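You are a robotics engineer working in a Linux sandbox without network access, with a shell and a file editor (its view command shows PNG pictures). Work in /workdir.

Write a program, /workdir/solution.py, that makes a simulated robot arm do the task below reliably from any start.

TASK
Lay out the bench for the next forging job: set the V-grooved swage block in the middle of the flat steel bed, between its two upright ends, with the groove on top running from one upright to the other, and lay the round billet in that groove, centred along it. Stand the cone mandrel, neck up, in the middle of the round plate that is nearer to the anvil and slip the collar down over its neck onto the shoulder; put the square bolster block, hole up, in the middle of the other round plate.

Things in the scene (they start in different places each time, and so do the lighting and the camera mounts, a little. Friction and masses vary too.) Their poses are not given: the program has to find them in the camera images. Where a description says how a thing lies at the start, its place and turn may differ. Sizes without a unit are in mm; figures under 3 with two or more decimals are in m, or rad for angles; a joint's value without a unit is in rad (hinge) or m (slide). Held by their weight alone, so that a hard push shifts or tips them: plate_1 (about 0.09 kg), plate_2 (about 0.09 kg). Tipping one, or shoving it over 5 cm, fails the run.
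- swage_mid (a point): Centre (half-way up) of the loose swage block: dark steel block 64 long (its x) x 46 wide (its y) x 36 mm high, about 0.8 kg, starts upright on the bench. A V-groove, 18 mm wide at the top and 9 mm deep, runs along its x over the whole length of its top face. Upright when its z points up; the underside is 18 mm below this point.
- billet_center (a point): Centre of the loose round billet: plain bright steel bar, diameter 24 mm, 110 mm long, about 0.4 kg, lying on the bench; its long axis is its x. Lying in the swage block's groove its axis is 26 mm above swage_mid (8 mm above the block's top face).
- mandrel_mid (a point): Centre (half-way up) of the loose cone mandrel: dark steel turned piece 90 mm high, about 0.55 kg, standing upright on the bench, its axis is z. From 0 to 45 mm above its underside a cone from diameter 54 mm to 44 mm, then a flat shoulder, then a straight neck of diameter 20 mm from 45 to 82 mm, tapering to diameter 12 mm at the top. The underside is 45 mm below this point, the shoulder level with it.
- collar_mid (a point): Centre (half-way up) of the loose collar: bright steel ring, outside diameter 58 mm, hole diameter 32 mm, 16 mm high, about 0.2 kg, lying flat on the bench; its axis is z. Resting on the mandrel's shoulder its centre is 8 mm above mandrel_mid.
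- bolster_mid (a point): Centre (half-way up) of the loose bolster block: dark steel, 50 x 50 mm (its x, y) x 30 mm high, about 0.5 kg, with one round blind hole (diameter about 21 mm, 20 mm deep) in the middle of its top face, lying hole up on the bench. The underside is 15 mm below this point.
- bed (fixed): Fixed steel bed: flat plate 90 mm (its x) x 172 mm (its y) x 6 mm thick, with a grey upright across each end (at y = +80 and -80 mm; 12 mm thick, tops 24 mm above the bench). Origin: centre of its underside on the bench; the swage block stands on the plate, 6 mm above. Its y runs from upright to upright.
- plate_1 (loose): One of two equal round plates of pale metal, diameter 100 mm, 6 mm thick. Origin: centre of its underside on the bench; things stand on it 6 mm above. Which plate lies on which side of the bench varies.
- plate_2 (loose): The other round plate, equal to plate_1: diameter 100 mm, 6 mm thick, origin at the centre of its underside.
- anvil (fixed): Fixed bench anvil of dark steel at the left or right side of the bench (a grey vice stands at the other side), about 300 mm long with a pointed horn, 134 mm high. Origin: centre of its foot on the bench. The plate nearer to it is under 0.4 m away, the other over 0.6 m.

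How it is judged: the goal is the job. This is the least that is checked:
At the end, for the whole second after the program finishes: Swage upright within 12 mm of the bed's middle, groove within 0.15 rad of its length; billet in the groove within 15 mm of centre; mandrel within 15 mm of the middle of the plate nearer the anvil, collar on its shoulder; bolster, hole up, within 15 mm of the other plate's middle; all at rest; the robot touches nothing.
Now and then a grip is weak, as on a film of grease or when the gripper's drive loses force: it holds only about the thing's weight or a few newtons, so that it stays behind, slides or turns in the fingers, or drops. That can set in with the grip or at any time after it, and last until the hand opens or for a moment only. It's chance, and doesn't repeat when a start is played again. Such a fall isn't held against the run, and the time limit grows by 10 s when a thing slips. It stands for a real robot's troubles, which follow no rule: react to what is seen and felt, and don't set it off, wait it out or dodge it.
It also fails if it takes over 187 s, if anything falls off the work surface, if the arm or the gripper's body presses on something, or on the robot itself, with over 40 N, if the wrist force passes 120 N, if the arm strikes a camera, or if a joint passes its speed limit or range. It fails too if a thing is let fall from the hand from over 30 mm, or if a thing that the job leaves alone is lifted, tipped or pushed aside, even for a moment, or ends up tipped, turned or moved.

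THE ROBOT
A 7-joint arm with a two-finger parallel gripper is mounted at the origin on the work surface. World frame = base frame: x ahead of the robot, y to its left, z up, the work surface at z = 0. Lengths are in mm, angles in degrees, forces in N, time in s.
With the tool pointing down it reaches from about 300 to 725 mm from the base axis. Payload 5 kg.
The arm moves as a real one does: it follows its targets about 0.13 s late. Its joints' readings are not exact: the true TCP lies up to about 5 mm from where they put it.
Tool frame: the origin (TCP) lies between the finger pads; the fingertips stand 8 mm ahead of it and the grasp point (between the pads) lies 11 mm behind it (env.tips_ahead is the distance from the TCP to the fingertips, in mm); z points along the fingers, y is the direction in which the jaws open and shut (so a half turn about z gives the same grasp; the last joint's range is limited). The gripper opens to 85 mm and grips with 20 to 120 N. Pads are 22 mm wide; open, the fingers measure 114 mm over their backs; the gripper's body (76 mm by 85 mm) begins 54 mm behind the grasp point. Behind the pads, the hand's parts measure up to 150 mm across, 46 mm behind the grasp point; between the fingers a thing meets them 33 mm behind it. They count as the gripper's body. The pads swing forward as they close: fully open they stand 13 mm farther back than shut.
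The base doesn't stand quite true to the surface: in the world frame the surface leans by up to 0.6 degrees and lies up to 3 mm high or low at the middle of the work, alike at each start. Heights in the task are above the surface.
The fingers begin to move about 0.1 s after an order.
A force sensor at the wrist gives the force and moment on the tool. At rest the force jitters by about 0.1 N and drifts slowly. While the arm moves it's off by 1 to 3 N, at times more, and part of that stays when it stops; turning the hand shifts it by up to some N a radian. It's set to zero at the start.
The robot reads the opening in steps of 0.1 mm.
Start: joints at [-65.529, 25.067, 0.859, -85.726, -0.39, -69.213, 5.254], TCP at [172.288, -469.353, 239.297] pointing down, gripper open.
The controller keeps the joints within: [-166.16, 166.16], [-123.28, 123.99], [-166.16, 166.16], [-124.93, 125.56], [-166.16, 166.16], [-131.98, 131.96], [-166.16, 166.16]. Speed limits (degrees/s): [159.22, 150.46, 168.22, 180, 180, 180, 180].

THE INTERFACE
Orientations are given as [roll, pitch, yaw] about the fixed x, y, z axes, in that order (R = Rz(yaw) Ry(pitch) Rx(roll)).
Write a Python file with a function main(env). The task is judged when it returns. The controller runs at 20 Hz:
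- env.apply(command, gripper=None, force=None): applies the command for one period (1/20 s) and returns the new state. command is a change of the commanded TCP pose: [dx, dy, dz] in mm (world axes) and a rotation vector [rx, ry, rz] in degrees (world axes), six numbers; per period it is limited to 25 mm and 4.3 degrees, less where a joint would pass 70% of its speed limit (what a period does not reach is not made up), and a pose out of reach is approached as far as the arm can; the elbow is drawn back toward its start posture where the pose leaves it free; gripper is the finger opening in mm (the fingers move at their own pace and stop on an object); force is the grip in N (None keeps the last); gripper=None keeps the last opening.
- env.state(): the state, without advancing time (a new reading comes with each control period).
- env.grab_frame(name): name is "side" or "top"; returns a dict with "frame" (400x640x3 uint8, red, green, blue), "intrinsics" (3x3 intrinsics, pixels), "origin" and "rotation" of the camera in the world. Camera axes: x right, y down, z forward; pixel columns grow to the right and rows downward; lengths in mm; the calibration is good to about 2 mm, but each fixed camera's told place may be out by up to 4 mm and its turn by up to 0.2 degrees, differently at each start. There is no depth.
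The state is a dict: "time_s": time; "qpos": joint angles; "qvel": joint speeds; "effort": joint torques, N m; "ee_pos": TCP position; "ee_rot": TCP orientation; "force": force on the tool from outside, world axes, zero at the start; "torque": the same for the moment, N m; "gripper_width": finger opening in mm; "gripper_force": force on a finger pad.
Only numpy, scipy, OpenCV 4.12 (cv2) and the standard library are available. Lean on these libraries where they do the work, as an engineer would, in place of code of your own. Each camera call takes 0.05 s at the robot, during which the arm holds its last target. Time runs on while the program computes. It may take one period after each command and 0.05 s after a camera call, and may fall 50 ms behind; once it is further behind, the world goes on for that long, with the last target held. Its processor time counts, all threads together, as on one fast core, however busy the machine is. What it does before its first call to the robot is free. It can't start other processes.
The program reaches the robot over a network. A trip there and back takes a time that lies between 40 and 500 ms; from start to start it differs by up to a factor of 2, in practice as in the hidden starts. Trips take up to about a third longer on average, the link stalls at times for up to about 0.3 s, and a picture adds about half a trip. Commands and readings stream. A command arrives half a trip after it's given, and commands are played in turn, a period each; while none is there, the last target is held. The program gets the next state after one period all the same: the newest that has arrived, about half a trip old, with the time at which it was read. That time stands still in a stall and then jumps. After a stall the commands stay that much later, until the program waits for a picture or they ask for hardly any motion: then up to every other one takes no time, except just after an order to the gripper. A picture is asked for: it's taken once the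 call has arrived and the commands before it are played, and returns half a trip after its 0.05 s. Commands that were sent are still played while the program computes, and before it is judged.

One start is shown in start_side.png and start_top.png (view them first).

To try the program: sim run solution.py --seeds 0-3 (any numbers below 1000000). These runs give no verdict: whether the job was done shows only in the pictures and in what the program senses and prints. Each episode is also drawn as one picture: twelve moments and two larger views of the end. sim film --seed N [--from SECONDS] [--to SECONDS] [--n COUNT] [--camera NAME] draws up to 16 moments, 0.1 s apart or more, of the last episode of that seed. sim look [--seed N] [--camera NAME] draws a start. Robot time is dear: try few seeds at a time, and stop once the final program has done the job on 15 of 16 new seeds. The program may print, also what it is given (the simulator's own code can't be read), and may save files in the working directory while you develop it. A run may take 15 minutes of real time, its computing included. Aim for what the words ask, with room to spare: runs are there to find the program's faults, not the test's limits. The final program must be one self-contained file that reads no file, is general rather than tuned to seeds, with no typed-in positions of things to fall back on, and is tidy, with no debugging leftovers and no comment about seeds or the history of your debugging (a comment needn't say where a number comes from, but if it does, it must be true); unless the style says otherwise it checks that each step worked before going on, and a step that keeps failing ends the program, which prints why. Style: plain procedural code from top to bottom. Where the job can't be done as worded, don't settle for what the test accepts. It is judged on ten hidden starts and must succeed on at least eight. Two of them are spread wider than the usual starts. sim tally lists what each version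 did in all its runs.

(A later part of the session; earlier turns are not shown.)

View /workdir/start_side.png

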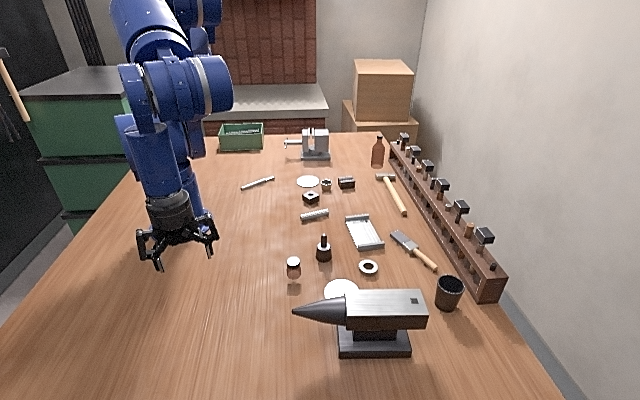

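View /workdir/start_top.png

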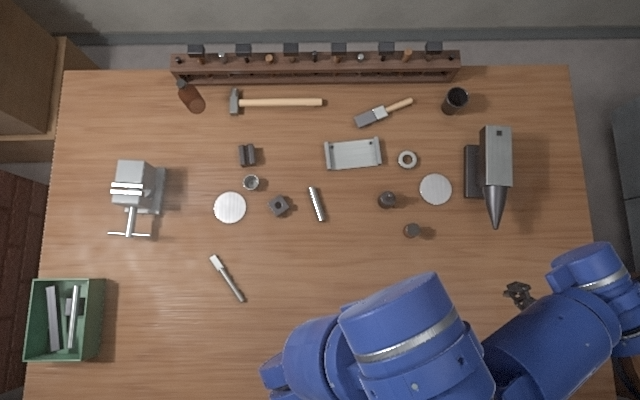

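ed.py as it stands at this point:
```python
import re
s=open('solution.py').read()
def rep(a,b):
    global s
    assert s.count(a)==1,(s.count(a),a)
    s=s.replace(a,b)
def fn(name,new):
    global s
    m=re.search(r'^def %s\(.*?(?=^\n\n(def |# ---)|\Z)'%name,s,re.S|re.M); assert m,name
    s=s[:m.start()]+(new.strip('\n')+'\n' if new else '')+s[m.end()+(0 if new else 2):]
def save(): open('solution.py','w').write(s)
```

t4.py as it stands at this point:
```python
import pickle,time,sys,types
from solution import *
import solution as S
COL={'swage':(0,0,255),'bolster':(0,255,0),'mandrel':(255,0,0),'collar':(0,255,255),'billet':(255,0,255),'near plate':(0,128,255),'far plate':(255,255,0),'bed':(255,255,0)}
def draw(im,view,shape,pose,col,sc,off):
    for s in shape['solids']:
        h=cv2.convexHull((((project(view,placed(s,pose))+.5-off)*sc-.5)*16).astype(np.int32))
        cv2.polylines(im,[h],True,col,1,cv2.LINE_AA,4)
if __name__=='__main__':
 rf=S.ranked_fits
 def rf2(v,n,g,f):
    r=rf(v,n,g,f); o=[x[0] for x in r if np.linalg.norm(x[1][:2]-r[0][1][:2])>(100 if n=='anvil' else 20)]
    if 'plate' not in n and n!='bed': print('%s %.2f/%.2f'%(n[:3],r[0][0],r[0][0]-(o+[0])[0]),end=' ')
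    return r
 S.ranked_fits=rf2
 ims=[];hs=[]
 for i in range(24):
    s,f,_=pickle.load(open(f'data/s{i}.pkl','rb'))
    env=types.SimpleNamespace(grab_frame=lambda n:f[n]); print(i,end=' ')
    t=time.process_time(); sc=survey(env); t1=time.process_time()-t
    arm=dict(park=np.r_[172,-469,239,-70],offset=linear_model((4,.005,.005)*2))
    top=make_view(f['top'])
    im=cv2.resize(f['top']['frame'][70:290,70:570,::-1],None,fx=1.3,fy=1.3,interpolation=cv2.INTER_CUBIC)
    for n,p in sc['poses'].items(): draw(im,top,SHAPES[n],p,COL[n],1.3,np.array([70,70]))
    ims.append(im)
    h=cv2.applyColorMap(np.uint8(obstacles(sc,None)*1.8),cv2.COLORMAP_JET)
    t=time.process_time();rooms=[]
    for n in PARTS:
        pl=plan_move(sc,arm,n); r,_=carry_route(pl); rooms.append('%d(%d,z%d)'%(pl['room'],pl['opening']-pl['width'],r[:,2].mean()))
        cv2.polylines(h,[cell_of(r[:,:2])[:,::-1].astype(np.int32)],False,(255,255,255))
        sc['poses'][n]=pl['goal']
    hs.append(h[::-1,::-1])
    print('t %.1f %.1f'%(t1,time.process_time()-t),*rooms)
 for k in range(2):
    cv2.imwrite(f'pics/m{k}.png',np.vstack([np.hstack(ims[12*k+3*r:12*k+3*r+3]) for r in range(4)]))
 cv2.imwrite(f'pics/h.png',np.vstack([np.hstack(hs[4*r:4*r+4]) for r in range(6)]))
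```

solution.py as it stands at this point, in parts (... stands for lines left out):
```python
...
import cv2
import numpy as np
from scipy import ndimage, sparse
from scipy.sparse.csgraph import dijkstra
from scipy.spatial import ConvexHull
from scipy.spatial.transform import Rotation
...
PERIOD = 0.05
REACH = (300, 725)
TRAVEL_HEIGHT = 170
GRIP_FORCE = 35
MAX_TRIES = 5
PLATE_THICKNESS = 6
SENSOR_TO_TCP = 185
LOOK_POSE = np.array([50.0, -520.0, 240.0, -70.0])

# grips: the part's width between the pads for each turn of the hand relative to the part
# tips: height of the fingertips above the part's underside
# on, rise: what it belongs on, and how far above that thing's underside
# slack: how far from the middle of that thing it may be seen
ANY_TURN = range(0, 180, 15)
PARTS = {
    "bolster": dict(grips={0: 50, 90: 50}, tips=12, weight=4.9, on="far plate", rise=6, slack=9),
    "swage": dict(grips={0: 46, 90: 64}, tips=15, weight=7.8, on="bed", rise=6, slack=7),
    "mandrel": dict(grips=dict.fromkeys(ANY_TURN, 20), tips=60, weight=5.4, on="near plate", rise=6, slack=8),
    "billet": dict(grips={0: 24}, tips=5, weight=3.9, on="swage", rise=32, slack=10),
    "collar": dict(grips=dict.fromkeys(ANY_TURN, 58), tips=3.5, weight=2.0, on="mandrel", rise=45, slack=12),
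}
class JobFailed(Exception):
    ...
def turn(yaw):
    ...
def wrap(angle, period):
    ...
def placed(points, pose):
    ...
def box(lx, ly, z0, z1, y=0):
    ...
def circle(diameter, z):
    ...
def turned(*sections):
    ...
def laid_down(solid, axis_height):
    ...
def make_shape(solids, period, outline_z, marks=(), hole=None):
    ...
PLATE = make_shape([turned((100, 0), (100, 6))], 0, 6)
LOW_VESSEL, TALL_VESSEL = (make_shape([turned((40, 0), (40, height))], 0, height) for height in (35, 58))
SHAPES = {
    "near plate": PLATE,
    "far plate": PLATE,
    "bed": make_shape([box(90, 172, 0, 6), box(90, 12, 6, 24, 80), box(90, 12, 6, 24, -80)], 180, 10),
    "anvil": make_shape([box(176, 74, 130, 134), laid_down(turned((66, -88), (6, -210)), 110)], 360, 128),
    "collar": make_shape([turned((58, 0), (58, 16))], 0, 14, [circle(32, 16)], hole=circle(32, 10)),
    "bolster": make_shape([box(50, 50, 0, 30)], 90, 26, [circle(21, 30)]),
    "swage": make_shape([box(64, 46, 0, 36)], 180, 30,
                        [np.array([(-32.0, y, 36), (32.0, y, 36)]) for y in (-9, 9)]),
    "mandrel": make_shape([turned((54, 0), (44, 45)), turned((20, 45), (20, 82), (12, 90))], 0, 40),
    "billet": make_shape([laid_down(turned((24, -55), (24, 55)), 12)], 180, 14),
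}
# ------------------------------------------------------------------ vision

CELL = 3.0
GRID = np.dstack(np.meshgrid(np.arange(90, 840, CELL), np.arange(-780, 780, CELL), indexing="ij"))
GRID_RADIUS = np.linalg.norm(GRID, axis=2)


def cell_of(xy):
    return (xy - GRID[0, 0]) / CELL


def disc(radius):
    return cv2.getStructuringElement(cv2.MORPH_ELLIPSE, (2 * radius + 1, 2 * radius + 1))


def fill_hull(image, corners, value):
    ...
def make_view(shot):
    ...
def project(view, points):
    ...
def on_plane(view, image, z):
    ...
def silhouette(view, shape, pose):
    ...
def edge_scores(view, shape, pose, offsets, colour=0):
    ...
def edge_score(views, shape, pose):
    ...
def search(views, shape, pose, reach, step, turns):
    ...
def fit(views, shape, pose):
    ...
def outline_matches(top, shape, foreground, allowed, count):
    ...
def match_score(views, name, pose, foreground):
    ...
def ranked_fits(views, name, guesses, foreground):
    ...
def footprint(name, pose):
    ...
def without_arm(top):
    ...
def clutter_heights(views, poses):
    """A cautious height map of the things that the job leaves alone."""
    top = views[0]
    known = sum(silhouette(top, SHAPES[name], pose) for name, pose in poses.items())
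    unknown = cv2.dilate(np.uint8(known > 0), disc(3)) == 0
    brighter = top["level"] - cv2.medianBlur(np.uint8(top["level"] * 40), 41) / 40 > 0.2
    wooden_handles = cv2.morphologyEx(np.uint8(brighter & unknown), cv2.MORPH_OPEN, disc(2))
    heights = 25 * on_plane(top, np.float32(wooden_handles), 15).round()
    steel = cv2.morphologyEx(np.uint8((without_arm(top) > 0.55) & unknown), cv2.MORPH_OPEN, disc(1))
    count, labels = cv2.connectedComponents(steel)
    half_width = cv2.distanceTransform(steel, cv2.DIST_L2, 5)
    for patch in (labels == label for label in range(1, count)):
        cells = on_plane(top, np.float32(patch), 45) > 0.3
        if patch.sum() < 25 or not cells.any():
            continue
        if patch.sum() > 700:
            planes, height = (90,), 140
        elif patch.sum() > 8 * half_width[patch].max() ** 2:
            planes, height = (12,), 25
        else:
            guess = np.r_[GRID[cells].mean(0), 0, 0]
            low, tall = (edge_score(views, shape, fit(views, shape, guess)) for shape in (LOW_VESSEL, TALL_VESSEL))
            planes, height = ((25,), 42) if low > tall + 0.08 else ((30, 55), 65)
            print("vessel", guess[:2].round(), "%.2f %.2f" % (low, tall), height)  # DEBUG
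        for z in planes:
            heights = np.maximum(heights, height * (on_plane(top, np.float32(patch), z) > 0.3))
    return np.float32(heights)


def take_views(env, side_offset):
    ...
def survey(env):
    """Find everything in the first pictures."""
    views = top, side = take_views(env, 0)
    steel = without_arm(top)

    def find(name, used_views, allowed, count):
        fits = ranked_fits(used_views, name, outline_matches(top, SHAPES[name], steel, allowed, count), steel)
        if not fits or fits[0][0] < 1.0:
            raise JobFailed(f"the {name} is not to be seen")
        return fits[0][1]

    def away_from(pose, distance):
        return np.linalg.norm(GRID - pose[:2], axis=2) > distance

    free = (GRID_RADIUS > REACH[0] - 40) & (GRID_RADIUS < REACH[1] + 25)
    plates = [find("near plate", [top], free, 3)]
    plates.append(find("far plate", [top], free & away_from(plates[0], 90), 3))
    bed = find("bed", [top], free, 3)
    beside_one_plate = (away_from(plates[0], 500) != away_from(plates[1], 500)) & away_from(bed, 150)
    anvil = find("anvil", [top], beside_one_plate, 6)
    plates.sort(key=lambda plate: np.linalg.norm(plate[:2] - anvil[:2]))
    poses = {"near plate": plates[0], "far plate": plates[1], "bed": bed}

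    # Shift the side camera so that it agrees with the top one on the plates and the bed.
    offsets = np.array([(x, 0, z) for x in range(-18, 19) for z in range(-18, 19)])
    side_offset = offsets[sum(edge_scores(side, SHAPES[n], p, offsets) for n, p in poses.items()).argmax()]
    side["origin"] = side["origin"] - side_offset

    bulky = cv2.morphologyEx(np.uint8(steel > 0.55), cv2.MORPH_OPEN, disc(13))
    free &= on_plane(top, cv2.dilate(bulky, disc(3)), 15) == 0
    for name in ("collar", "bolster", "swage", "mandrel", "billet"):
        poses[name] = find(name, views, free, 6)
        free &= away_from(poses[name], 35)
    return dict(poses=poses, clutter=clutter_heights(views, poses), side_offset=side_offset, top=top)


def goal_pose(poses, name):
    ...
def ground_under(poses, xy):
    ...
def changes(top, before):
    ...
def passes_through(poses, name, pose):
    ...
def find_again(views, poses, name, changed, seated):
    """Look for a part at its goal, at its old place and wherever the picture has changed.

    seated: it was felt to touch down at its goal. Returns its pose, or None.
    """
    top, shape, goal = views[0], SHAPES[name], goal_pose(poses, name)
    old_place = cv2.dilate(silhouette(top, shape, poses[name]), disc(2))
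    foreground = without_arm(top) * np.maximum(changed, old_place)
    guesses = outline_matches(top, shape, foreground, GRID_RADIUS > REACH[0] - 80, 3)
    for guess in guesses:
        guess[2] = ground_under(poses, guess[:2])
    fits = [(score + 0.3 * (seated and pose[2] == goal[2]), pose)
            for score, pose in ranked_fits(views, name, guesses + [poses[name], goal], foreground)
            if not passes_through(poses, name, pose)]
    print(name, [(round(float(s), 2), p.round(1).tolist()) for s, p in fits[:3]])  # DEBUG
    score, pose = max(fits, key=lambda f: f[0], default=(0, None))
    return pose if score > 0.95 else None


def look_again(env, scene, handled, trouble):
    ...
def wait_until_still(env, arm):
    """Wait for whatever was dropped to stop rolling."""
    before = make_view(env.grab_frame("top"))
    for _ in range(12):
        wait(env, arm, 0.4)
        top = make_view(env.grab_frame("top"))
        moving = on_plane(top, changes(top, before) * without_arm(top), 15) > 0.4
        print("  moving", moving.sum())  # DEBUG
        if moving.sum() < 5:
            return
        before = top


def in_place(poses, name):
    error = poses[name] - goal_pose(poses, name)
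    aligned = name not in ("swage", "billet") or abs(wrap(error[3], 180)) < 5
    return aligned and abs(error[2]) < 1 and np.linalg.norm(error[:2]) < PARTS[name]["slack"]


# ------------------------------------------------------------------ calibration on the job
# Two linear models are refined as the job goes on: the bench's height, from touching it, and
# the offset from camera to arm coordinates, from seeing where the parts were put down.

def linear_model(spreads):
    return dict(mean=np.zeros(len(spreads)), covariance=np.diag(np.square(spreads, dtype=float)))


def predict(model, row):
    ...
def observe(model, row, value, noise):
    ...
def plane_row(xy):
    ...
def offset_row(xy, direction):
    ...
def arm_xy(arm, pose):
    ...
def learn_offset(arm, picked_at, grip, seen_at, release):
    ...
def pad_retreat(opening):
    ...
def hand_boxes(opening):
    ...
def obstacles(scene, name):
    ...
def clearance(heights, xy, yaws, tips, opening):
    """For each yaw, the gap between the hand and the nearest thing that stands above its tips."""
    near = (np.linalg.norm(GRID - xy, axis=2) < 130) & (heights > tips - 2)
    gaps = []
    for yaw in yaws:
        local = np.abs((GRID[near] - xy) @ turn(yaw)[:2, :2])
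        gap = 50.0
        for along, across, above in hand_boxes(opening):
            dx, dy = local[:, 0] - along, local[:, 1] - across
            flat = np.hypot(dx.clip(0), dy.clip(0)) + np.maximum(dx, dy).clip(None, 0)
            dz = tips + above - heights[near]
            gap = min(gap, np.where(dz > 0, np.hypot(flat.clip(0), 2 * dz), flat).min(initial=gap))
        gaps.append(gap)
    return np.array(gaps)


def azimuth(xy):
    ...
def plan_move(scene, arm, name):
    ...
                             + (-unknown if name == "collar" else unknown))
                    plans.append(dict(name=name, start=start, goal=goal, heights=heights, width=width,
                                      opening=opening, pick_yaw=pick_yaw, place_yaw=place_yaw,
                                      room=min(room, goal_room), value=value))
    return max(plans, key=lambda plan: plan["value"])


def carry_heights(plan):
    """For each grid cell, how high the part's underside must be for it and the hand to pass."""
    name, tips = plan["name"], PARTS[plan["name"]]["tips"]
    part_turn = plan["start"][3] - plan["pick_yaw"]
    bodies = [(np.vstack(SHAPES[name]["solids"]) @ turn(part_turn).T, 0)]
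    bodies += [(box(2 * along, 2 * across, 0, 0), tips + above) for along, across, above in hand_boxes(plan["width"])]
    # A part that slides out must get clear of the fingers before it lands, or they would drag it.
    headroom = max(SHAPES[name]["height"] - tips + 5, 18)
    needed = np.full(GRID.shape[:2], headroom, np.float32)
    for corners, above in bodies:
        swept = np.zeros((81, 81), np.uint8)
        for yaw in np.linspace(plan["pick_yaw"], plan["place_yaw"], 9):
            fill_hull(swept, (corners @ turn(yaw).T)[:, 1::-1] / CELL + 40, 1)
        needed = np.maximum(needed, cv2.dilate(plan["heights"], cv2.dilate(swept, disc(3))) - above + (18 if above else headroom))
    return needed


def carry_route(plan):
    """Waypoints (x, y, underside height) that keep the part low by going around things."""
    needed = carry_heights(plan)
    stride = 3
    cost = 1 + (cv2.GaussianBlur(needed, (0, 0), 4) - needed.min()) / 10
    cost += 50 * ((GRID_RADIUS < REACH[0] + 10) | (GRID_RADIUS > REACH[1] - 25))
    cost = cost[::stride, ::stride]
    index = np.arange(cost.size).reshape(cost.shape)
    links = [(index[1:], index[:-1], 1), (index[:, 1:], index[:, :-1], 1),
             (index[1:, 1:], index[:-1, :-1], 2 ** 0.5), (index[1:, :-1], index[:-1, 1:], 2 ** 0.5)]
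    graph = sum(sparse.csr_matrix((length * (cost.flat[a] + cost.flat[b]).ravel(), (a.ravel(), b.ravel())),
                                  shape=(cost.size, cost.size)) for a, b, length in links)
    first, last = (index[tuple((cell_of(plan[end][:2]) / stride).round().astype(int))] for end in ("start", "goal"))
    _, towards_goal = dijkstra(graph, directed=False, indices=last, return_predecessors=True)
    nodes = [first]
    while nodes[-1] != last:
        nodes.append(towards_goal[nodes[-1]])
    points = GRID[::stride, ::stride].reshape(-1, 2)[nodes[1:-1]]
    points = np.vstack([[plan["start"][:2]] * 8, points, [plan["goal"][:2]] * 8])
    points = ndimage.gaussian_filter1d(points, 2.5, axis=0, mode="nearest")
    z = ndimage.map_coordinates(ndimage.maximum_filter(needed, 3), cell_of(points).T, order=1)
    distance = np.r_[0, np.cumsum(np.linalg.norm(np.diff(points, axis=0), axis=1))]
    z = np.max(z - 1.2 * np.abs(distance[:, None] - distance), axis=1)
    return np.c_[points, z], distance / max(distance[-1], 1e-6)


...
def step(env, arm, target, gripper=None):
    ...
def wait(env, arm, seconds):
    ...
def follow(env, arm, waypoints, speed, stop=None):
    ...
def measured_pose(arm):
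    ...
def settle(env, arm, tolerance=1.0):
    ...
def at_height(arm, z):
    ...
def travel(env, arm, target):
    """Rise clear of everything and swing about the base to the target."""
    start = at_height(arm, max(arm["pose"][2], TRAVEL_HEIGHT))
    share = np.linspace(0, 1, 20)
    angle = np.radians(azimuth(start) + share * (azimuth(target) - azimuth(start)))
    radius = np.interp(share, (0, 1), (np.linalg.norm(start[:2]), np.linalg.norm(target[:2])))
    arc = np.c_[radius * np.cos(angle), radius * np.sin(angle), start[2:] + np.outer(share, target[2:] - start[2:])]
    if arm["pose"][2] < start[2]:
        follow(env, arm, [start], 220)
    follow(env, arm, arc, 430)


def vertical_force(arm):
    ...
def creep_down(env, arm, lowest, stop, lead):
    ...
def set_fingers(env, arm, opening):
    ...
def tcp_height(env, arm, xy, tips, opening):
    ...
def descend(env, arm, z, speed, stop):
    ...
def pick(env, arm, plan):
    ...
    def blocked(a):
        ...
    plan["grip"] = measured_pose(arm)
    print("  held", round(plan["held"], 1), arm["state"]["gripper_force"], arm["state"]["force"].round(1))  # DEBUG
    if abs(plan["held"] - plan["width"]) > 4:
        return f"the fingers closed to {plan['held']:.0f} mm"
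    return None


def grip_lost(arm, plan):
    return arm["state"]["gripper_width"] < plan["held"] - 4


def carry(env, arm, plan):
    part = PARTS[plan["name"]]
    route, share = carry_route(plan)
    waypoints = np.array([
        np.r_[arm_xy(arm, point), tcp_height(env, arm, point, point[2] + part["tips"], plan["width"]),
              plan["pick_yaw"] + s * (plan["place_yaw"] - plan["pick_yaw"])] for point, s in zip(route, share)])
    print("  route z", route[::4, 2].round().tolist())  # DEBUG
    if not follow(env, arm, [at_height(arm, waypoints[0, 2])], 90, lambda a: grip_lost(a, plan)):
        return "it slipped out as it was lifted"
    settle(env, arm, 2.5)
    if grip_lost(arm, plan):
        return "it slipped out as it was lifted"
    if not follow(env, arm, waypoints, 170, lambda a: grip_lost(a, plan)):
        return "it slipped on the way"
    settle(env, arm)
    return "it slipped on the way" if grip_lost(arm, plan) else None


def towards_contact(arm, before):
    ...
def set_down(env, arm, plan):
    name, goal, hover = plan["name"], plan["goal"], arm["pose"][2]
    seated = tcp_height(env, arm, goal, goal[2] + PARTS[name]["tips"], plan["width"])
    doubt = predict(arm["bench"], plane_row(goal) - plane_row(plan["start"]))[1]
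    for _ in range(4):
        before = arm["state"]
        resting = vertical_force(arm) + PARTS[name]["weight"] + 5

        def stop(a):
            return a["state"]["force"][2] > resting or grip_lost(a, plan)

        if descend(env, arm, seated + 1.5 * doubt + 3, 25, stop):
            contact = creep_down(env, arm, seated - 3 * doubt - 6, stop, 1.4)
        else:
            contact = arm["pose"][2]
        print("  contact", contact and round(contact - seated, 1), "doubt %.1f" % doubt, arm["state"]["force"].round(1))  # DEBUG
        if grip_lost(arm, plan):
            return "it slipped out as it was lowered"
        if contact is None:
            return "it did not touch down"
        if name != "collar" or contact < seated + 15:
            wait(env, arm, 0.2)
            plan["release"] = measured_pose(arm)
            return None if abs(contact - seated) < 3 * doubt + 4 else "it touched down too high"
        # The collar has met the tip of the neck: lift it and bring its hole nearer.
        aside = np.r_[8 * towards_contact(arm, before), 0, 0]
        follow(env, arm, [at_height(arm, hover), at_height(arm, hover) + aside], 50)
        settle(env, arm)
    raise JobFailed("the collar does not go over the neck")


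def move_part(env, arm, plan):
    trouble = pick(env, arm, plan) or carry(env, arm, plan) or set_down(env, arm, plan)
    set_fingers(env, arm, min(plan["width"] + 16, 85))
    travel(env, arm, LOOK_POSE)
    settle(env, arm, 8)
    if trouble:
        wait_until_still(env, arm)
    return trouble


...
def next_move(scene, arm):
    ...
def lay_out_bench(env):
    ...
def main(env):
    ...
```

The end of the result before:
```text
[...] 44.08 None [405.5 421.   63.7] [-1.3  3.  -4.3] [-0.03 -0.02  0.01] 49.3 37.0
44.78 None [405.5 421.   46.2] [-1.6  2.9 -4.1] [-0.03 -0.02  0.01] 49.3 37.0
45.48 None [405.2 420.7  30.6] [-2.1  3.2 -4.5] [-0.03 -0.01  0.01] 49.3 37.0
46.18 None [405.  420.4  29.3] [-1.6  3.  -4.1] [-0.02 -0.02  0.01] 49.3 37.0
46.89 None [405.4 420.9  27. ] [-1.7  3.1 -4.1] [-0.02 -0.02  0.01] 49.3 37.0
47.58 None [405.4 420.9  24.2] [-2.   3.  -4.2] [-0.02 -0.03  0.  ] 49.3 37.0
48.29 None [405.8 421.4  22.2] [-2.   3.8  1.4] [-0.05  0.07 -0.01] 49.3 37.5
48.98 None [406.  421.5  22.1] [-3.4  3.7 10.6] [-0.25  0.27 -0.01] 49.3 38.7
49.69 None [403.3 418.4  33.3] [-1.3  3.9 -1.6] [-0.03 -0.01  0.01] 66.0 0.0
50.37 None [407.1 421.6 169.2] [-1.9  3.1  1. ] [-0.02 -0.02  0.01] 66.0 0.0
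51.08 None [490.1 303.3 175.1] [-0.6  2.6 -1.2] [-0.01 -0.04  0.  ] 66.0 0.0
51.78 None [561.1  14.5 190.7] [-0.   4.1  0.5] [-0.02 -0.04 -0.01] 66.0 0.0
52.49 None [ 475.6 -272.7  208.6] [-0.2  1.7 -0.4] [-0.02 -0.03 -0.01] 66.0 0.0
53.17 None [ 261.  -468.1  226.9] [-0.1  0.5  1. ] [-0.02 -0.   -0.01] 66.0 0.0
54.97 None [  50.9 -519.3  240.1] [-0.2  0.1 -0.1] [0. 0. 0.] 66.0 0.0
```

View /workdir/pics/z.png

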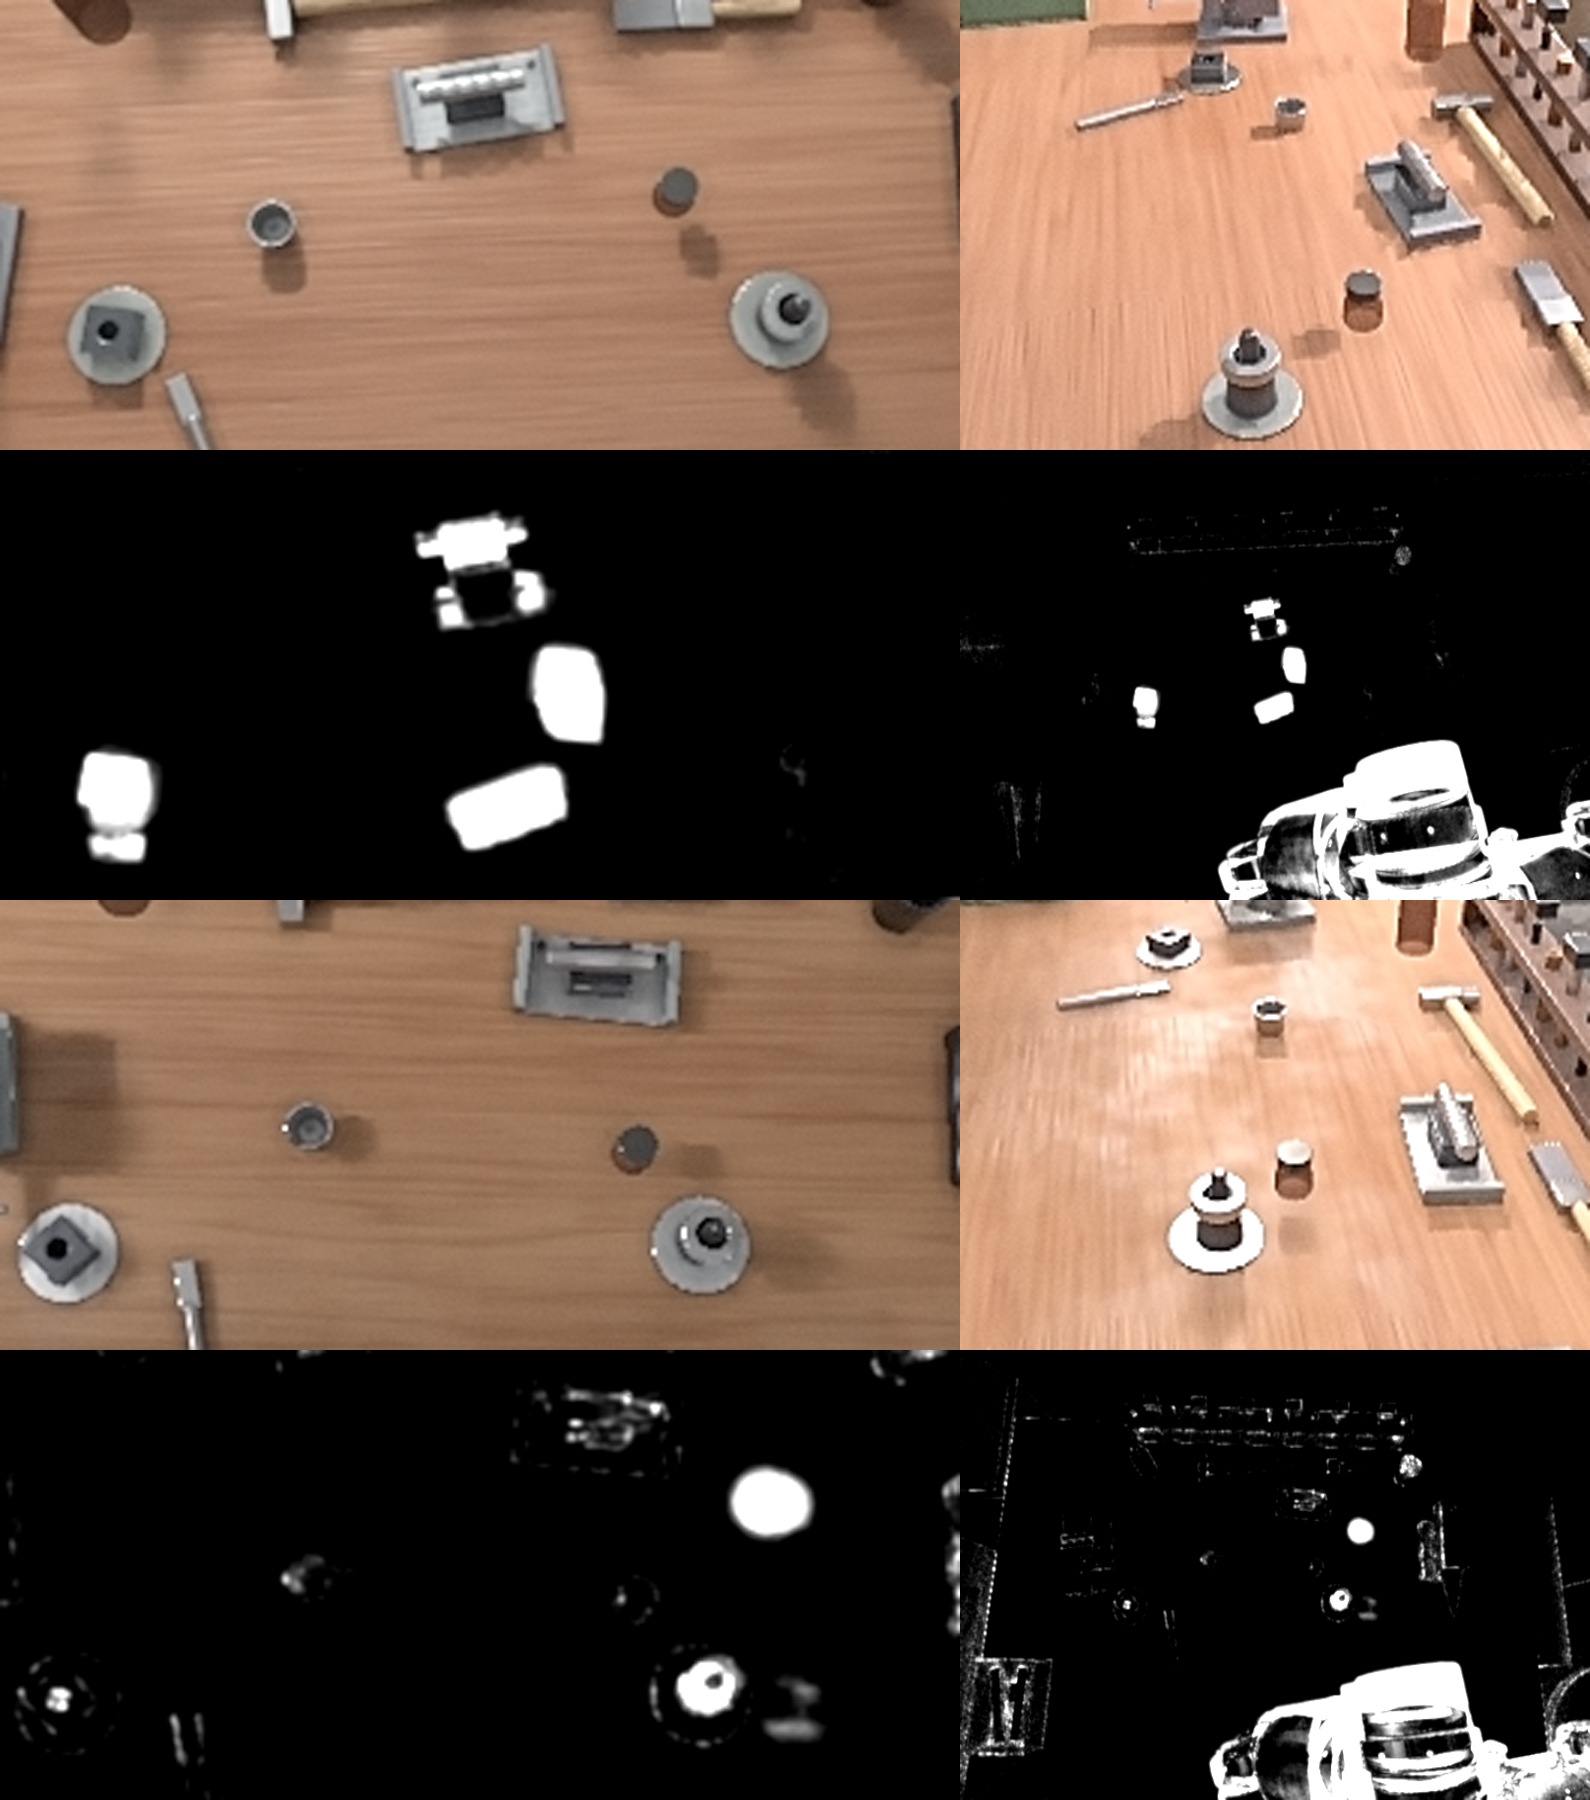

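```bash
cd /workdir; cat > e2.py <<'E'
from ed import *
import ed
rep("(heights > tips - 2)","(heights > max(tips - 2, 0))")
rep('''        if patch.sum() > 700:
            planes, height = (90,), 140
        elif patch.sum() > 8 * half_width[patch].max() ** 2:
            planes, height = (12,), 25
''','''        if patch.sum() > 700:
            # The anvil or the vice: a tall body, and a horn or a handle that overhangs.
            body = cv2.morphologyEx(cv2.morphologyEx(np.uint8(patch), cv2.MORPH_CLOSE, disc(4)), cv2.MORPH_OPEN, disc(10))
            layers = [(covers(body, 20) & covers(body, 90), 140), (covers(patch > cv2.dilate(body, disc(2)), 95), 140)]
        elif patch.sum() > 8 * half_width[patch].max() ** 2:
            layers = [(covers(patch, 12), 25)]
''')
rep('''            planes, height = ((25,), 42) if low > tall + 0.08 else ((30, 55), 65)
            print("vessel", guess[:2].round(), "%.2f %.2f" % (low, tall), height)  # DEBUG
        for z in planes:
            heights = np.maximum(heights, height * (on_plane(top, np.float32(patch), z) > 0.3))
''','''            layers = [(covers(patch, 25), 42) if low > tall + 0.08 else (covers(patch, 30) | covers(patch, 55), 65)]
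        for cells, height in layers:
            heights = np.maximum(heights, height * cells)
''')
rep('''        cells = on_plane(top, np.float32(patch), 45) > 0.3
        if patch.sum() < 25 or not cells.any():''','''        if patch.sum() < 25 or not covers(patch, 45).any():''')
rep("GRID[cells].mean(0)","GRID[covers(patch, 45)].mean(0)")
rep('''    top = views[0]
    known =''','''    top = views[0]

    def covers(mask, z):
        return on_plane(top, np.float32(mask), z) > 0.3

    known =''')
rep("25 * on_plane(top, np.float32(wooden_handles), 15).round()","25 * covers(wooden_handles, 15)")
rep("foreground, GRID_RADIUS > REACH[0] - 80, 3)","foreground, WORK_AREA, 3)")
rep('''axis=2)


def cell_of''','''axis=2)
WORK_AREA = (GRID_RADIUS > REACH[0] - 50) & (GRID_RADIUS < REACH[1] + 45)


def cell_of''')
rep("free = (GRID_RADIUS > REACH[0] - 40) & (GRID_RADIUS < REACH[1] + 25)","free = WORK_AREA.copy()")
rep('''        moving = on_plane(top, changes(top, before) * without_arm(top), 15) > 0.4
        print("  moving", moving.sum())  # DEBUG
        if moving.sum() < 5:''','''        moving = (on_plane(top, changes(top, before) * without_arm(top), 15) > 0.4) & WORK_AREA
        print("  moving", moving.sum(), cv2.erode(np.uint8(moving), disc(1)).sum())  # DEBUG
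        if cv2.erode(np.uint8(moving), disc(1)).sum() < 10:''')
rep('''    if trouble:
        wait_until''','''    if trouble and plan["name"] in ("billet", "collar"):
        wait_until''')
rep('''"""Wait for whatever was dropped to stop rolling."""''','''"""Wait for a dropped part to stop rolling."""''')
fn('in_place','''
def in_place(poses, name):
    goal = goal_pose(poses, name)
    along, across, height = (poses[name] - goal)[:3] @ turn(goal[3])
    skew = abs(wrap(poses[name][3] - goal[3], 180))
    if name == "billet":
        return abs(height) < 1 and abs(along) < 11 and abs(across) < 9 and skew < 9
    return abs(height) < 1 and np.hypot(along, across) < SLACK[name] and (name != "swage" or skew < 5)
''')
ed.s=re.sub(r', slack=\d+','',ed.s)
rep('''# slack: how far from the middle of that thing it may be seen
''','')
rep('''rise=45),
}
''','''rise=45),
}
# How far from the middle of its support a part may be seen before it is moved again.
SLACK = {"bolster": 9, "swage": 7, "mandrel": 8, "collar": 12}
''')
rep('''def carry_heights(plan):
    """For each grid cell, how high the part's underside must be for it and the hand to pass."""''','''def carry_heights(plan, yaws):
    """For each grid cell, how high the part's underside must be for it and the hand to pass at these yaws."""''')
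rep('''in np.linspace(plan["pick_yaw"], plan["place_yaw"], 9):''','in yaws:')
rep('''    """Waypoints (x, y, underside height) that keep the part low by going around things."""
    needed = carry_heights(plan)
''','''    """Waypoints (x, y, underside height, hand yaw) that keep the part low by going around things."""
    yaws = np.linspace(plan["pick_yaw"], plan["place_yaw"], 13)
    quarters = np.array([carry_heights(plan, yaws[k:k + 4]) for k in (0, 3, 6, 9)])
    needed = quarters.max(0)
''')
rep('''    z = ndimage.map_coordinates(ndimage.maximum_filter(needed, 3), cell_of(points).T, order=1)
''','')
rep('''    z = np.max(z - 1.2''','''    share = distance / max(distance[-1], 1e-6)
    z = quarters[(np.minimum(4 * share, 3).astype(int), *cell_of(points).round().astype(int).T)]
    z = np.max(z - 1.2''')
rep("    return np.c_[points, z], distance / max(distance[-1], 1e-6)","    return np.c_[points, z, yaws[0] + share * (yaws[-1] - yaws[0])]")
rep('''cv2.dilate(swept, disc(3))''','''cv2.dilate(swept, disc(4))''')
fn('settle','''
def settle(env, arm, tolerance=1.2):
    """Wait for the arm to come to rest on its target, making up any motion that was cut short."""
    target = arm["pose"]
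    for _ in range(3):
        for tick in range(40):
            speed = np.abs(step(env, arm, target)["qvel"]).max()
            error = np.abs(measured_pose(arm) - target).max()
            # Friction in the joints can hold the arm just off its target for long.
            if speed < 2 * tolerance and error < (tolerance if tick < 16 else max(tolerance, 2.5)):
                return
        arm["pose"] = measured_pose(arm)
        follow(env, arm, [target], 100)
    raise JobFailed(f"the arm does not reach {target.round()}")
''')
rep("follow(env, arm, arc, 430)","follow(env, arm, arc, 460)")
rep("lead / 6","lead / 8")
fn('pick','''
def reach_for(env, arm, plan):
    """Bring the open fingers around the part, feeling for the bench if its height there is in doubt."""
    name, start, opening = plan["name"], plan["start"], plan["opening"]
    xy = arm_xy(arm, start)
    step(env, arm, arm["pose"], opening)
    travel(env, arm, np.r_[xy, TRAVEL_HEIGHT, plan["pick_yaw"]])
    above = tcp_height(env, arm, xy, start[2] + SHAPES[name]["height"] + 15, opening)
    follow(env, arm, [at_height(arm, above)], 200)
    settle(env, arm, 2)
    empty = vertical_force(arm)

    def blocked(a):
        return a["state"]["force"][2] > empty + 6

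    bench, doubt = predict(arm["bench"], plane_row(xy))
    gripping = tcp_height(env, arm, xy, start[2] + PARTS[name]["tips"], plan["width"])
    touching = tcp_height(env, arm, xy, 0, opening)
    feel = name != "mandrel" and start[2] == 0 and doubt > 0.9
    if not descend(env, arm, touching + 2.3 * doubt + 2 if feel else gripping, 60, blocked):
        return "the fingers met something on the way down"
    if feel:
        contact = creep_down(env, arm, touching - 3 * doubt - 3, blocked, 1.6)
        if contact is None:
            return "the fingers did not find the bench"
        print("  touch %.1f expected %.1f +- %.1f" % (bench + contact - touching, bench, doubt), xy.round())  # DEBUG
        observe(arm["bench"], plane_row(xy), bench + contact - touching, 0.8)
        follow(env, arm, [at_height(arm, gripping + contact - touching)], 60)
    return None


def grip_lost(arm, plan):
    return arm["state"]["gripper_width"] < plan["held"] - 4


def grip(env, arm, plan):
    """Close the fingers and lift a little; if the hand does not take the part's weight, grip anew."""
    gripping = arm["pose"]
    for _ in range(3):
        settle(env, arm)
        empty = vertical_force(arm)
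        plan["held"] = set_fingers(env, arm, 0)
        plan["grip"] = measured_pose(arm)
        if abs(plan["held"] - plan["width"]) > 4:
            return f"the fingers closed to {plan['held']:.0f} mm"
        follow(env, arm, [gripping + (0, 0, 6, 0)], 40)
        settle(env, arm, 2)
        weight = empty - vertical_force(arm)
        print("  held %.1f force %.1f weight %.1f" % (plan["held"], arm["state"]["gripper_force"], weight))  # DEBUG
        if weight > 0.6 * PARTS[plan["name"]]["weight"] - 0.5 and arm["state"]["gripper_force"] > 0.6 * GRIP_FORCE:
            return None
        print(f"{plan['name']}: the grip is weak")
        set_fingers(env, arm, plan["opening"])
        follow(env, arm, [gripping], 30)
    return "the grip does not hold it"
''')
ed.s=ed.s.replace('''def grip_lost(arm, plan):
    return arm["state"]["gripper_width"] < plan["held"] - 4


def carry(''','def carry(')
fn('carry','''
def holding_height(arm, plan, point):
    """The TCP height at which the held part's underside is at (x, y, height above the bench)."""
    slope = predict(arm["bench"], plane_row(point) - plane_row(plan["start"]))[0]
    return plan["grip"][2] + slope + point[2] - plan["start"][2]


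def carry(env, arm, plan):
    def slipped(a):
        return grip_lost(a, plan)

    waypoints = np.array([np.r_[arm_xy(arm, p), holding_height(arm, plan, p), p[3]] for p in plan["route"]])
    print("  route z", plan["route"][::4, 2].round().tolist())  # DEBUG
    if not follow(env, arm, [at_height(arm, waypoints[0, 2])], 90, slipped):
        return "it slipped out as it was lifted"
    if follow(env, arm, waypoints, 170, slipped):
        settle(env, arm, 1.2 if plan["name"] == "collar" else 2)
    return "it slipped out on the way" if slipped(arm) else None
''')
rep('''    seated = tcp_height(env, arm, goal, goal[2] + PARTS[name]["tips"], plan["width"])
''','''    seated = holding_height(arm, plan, goal)
    if name != "collar" and hover > seated + 55:
        descend(env, arm, seated + 45, 90, lambda a: grip_lost(a, plan))
''')
rep('''        if descend(env, arm, seated + 1.5 * doubt + 3, 25, stop):
            contact = creep_down(env, arm, seated - 3 * doubt - 6, stop, 1.4)''','''        if not stop(arm) and descend(env, arm, seated + 1.5 * doubt + 3, 30, stop):
            contact = creep_down(env, arm, seated - 3 * doubt - 6, stop, 1.8)''')
rep('''            wait(env, arm, 0.2)
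''','')
rep('''    trouble = pick(env, arm, plan) or carry(env, arm, plan) or set_down(env, arm, plan)
''','''    plan["route"] = carry_route(plan)
    trouble = (reach_for(env, arm, plan) or grip(env, arm, plan) or carry(env, arm, plan)
               or set_down(env, arm, plan))
''')
ed.save()
E
python3 e2.py; grep -c "def grip_lost" solution.py; sed -i 's/r,_=carry_route/r=carry_route/' t4.py; OMP_NUM_THREADS=1 python3 t4.py | sed 's/anv.* t / t /'
python3 - <<'E'
import pickle,cv2,numpy as np
r=pickle.load(open('/workdir/data/run2.pkl','rb'));fr=r['frames']
up=lambda im,f:cv2.resize(im,None,fx=f,fy=f,interpolation=cv2.INTER_CUBIC)
cv2.imwrite('/workdir/pics/z.png',np.vstack([np.hstack([up(fr[k][1]['frame'][110:160,310:390,::-1],8),up(fr[k+1][1]['frame'][190:240,350:420,::-1],8)]) for k in (-6,-4)]))
E
```

View /workdir/pics/h.png

View /workdir/pics/z.png

```text
1
0  t 4.8 2.4 25(30,z26) 16(21,z34) 50(30,z36) 49(30,z38) 20(27,z65)
1  t 5.1 2.1 32(30,z28) 38(30,z28) 50(30,z37) 50(30,z38) 30(27,z39)
2  t 5.0 2.2 22(30,z25) 10(30,z31) 50(30,z38) 22(30,z35) 46(27,z56)
3  t 5.0 2.2 40(30,z25) 50(30,z28) 46(30,z36) 31(30,z37) 50(27,z51)
4  t 5.0 2.2 23(30,z25) 31(21,z29) 50(30,z38) 49(30,z39) 20(27,z62)
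5  t 5.7 2.3 49(30,z24) 36(21,z27) 49(30,z36) 41(30,z36) 14(27,z41)
6  t 5.3 2.2 20(30,z25) 32(30,z28) 50(30,z36) 50(30,z40) 29(27,z37)
7  t 5.7 2.2 44(30,z24) 50(30,z28) 8(30,z40) 39(30,z45) 7(27,z36)
8  t 5.4 2.1 26(30,z26) 17(30,z28) 50(30,z36) 11(30,z53) 50(27,z53)
9  t 5.1 2.3 44(30,z25) 49(30,z28) 28(30,z37) 3(30,z43) 50(27,z43)
10  t 5.0 2.2 34(30,z25) 25(30,z28) 50(30,z36) 26(30,z42) 50(27,z52)
11  t 5.1 2.3 46(30,z27) 50(30,z27) 50(30,z38) 8(30,z45) 50(27,z47)
12  t 4.7 2.6 10(30,z24) 30(30,z28) 12(30,z36) 50(30,z38) 12(27,z36)
13  t 5.6 2.2 23(30,z24) 19(30,z28) 17(30,z36) 45(30,z48) 17(27,z47)
14  t 5.1 2.2 30(30,z24) 39(30,z28) 27(30,z37) 38(30,z57) 27(27,z63)
15  t 5.0 2.2 21(30,z26) 32(21,z27) 50(30,z36) 50(30,z41) 50(27,z62)
16  t 5.0 2.1 28(30,z25) 17(30,z29) 50(30,z37) 50(30,z44) 20(27,z48)
17  t 5.3 2.3 44(30,z24) 50(30,z27) 50(30,z36) -1(30,z74) 50(27,z73)
18  t 5.1 2.3 26(30,z26) 37(30,z27) 50(30,z38) 50(30,z41) 22(27,z37)
19  t 5.1 2.2 41(30,z26) 19(30,z27) 50(30,z36) 39(30,z36) 31(27,z57)
20  t 5.0 2.2 20(30,z30) 35(30,z36) 23(30,z36) 50(30,z42) 24(27,z44)
21  t 4.9 2.4 23(30,z24) 25(30,z33) 50(30,z36) 14(30,z47) 32(27,z33)
22  t 5.1 2.1 45(30,z24) 34(21,z29) 50(30,z37) 4(30,z48) 50(27,z49)
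23  t 5.3 2.3 22(30,z26) 34(21,z28) 50(30,z37) 46(30,z43) 50(27,z42)
```

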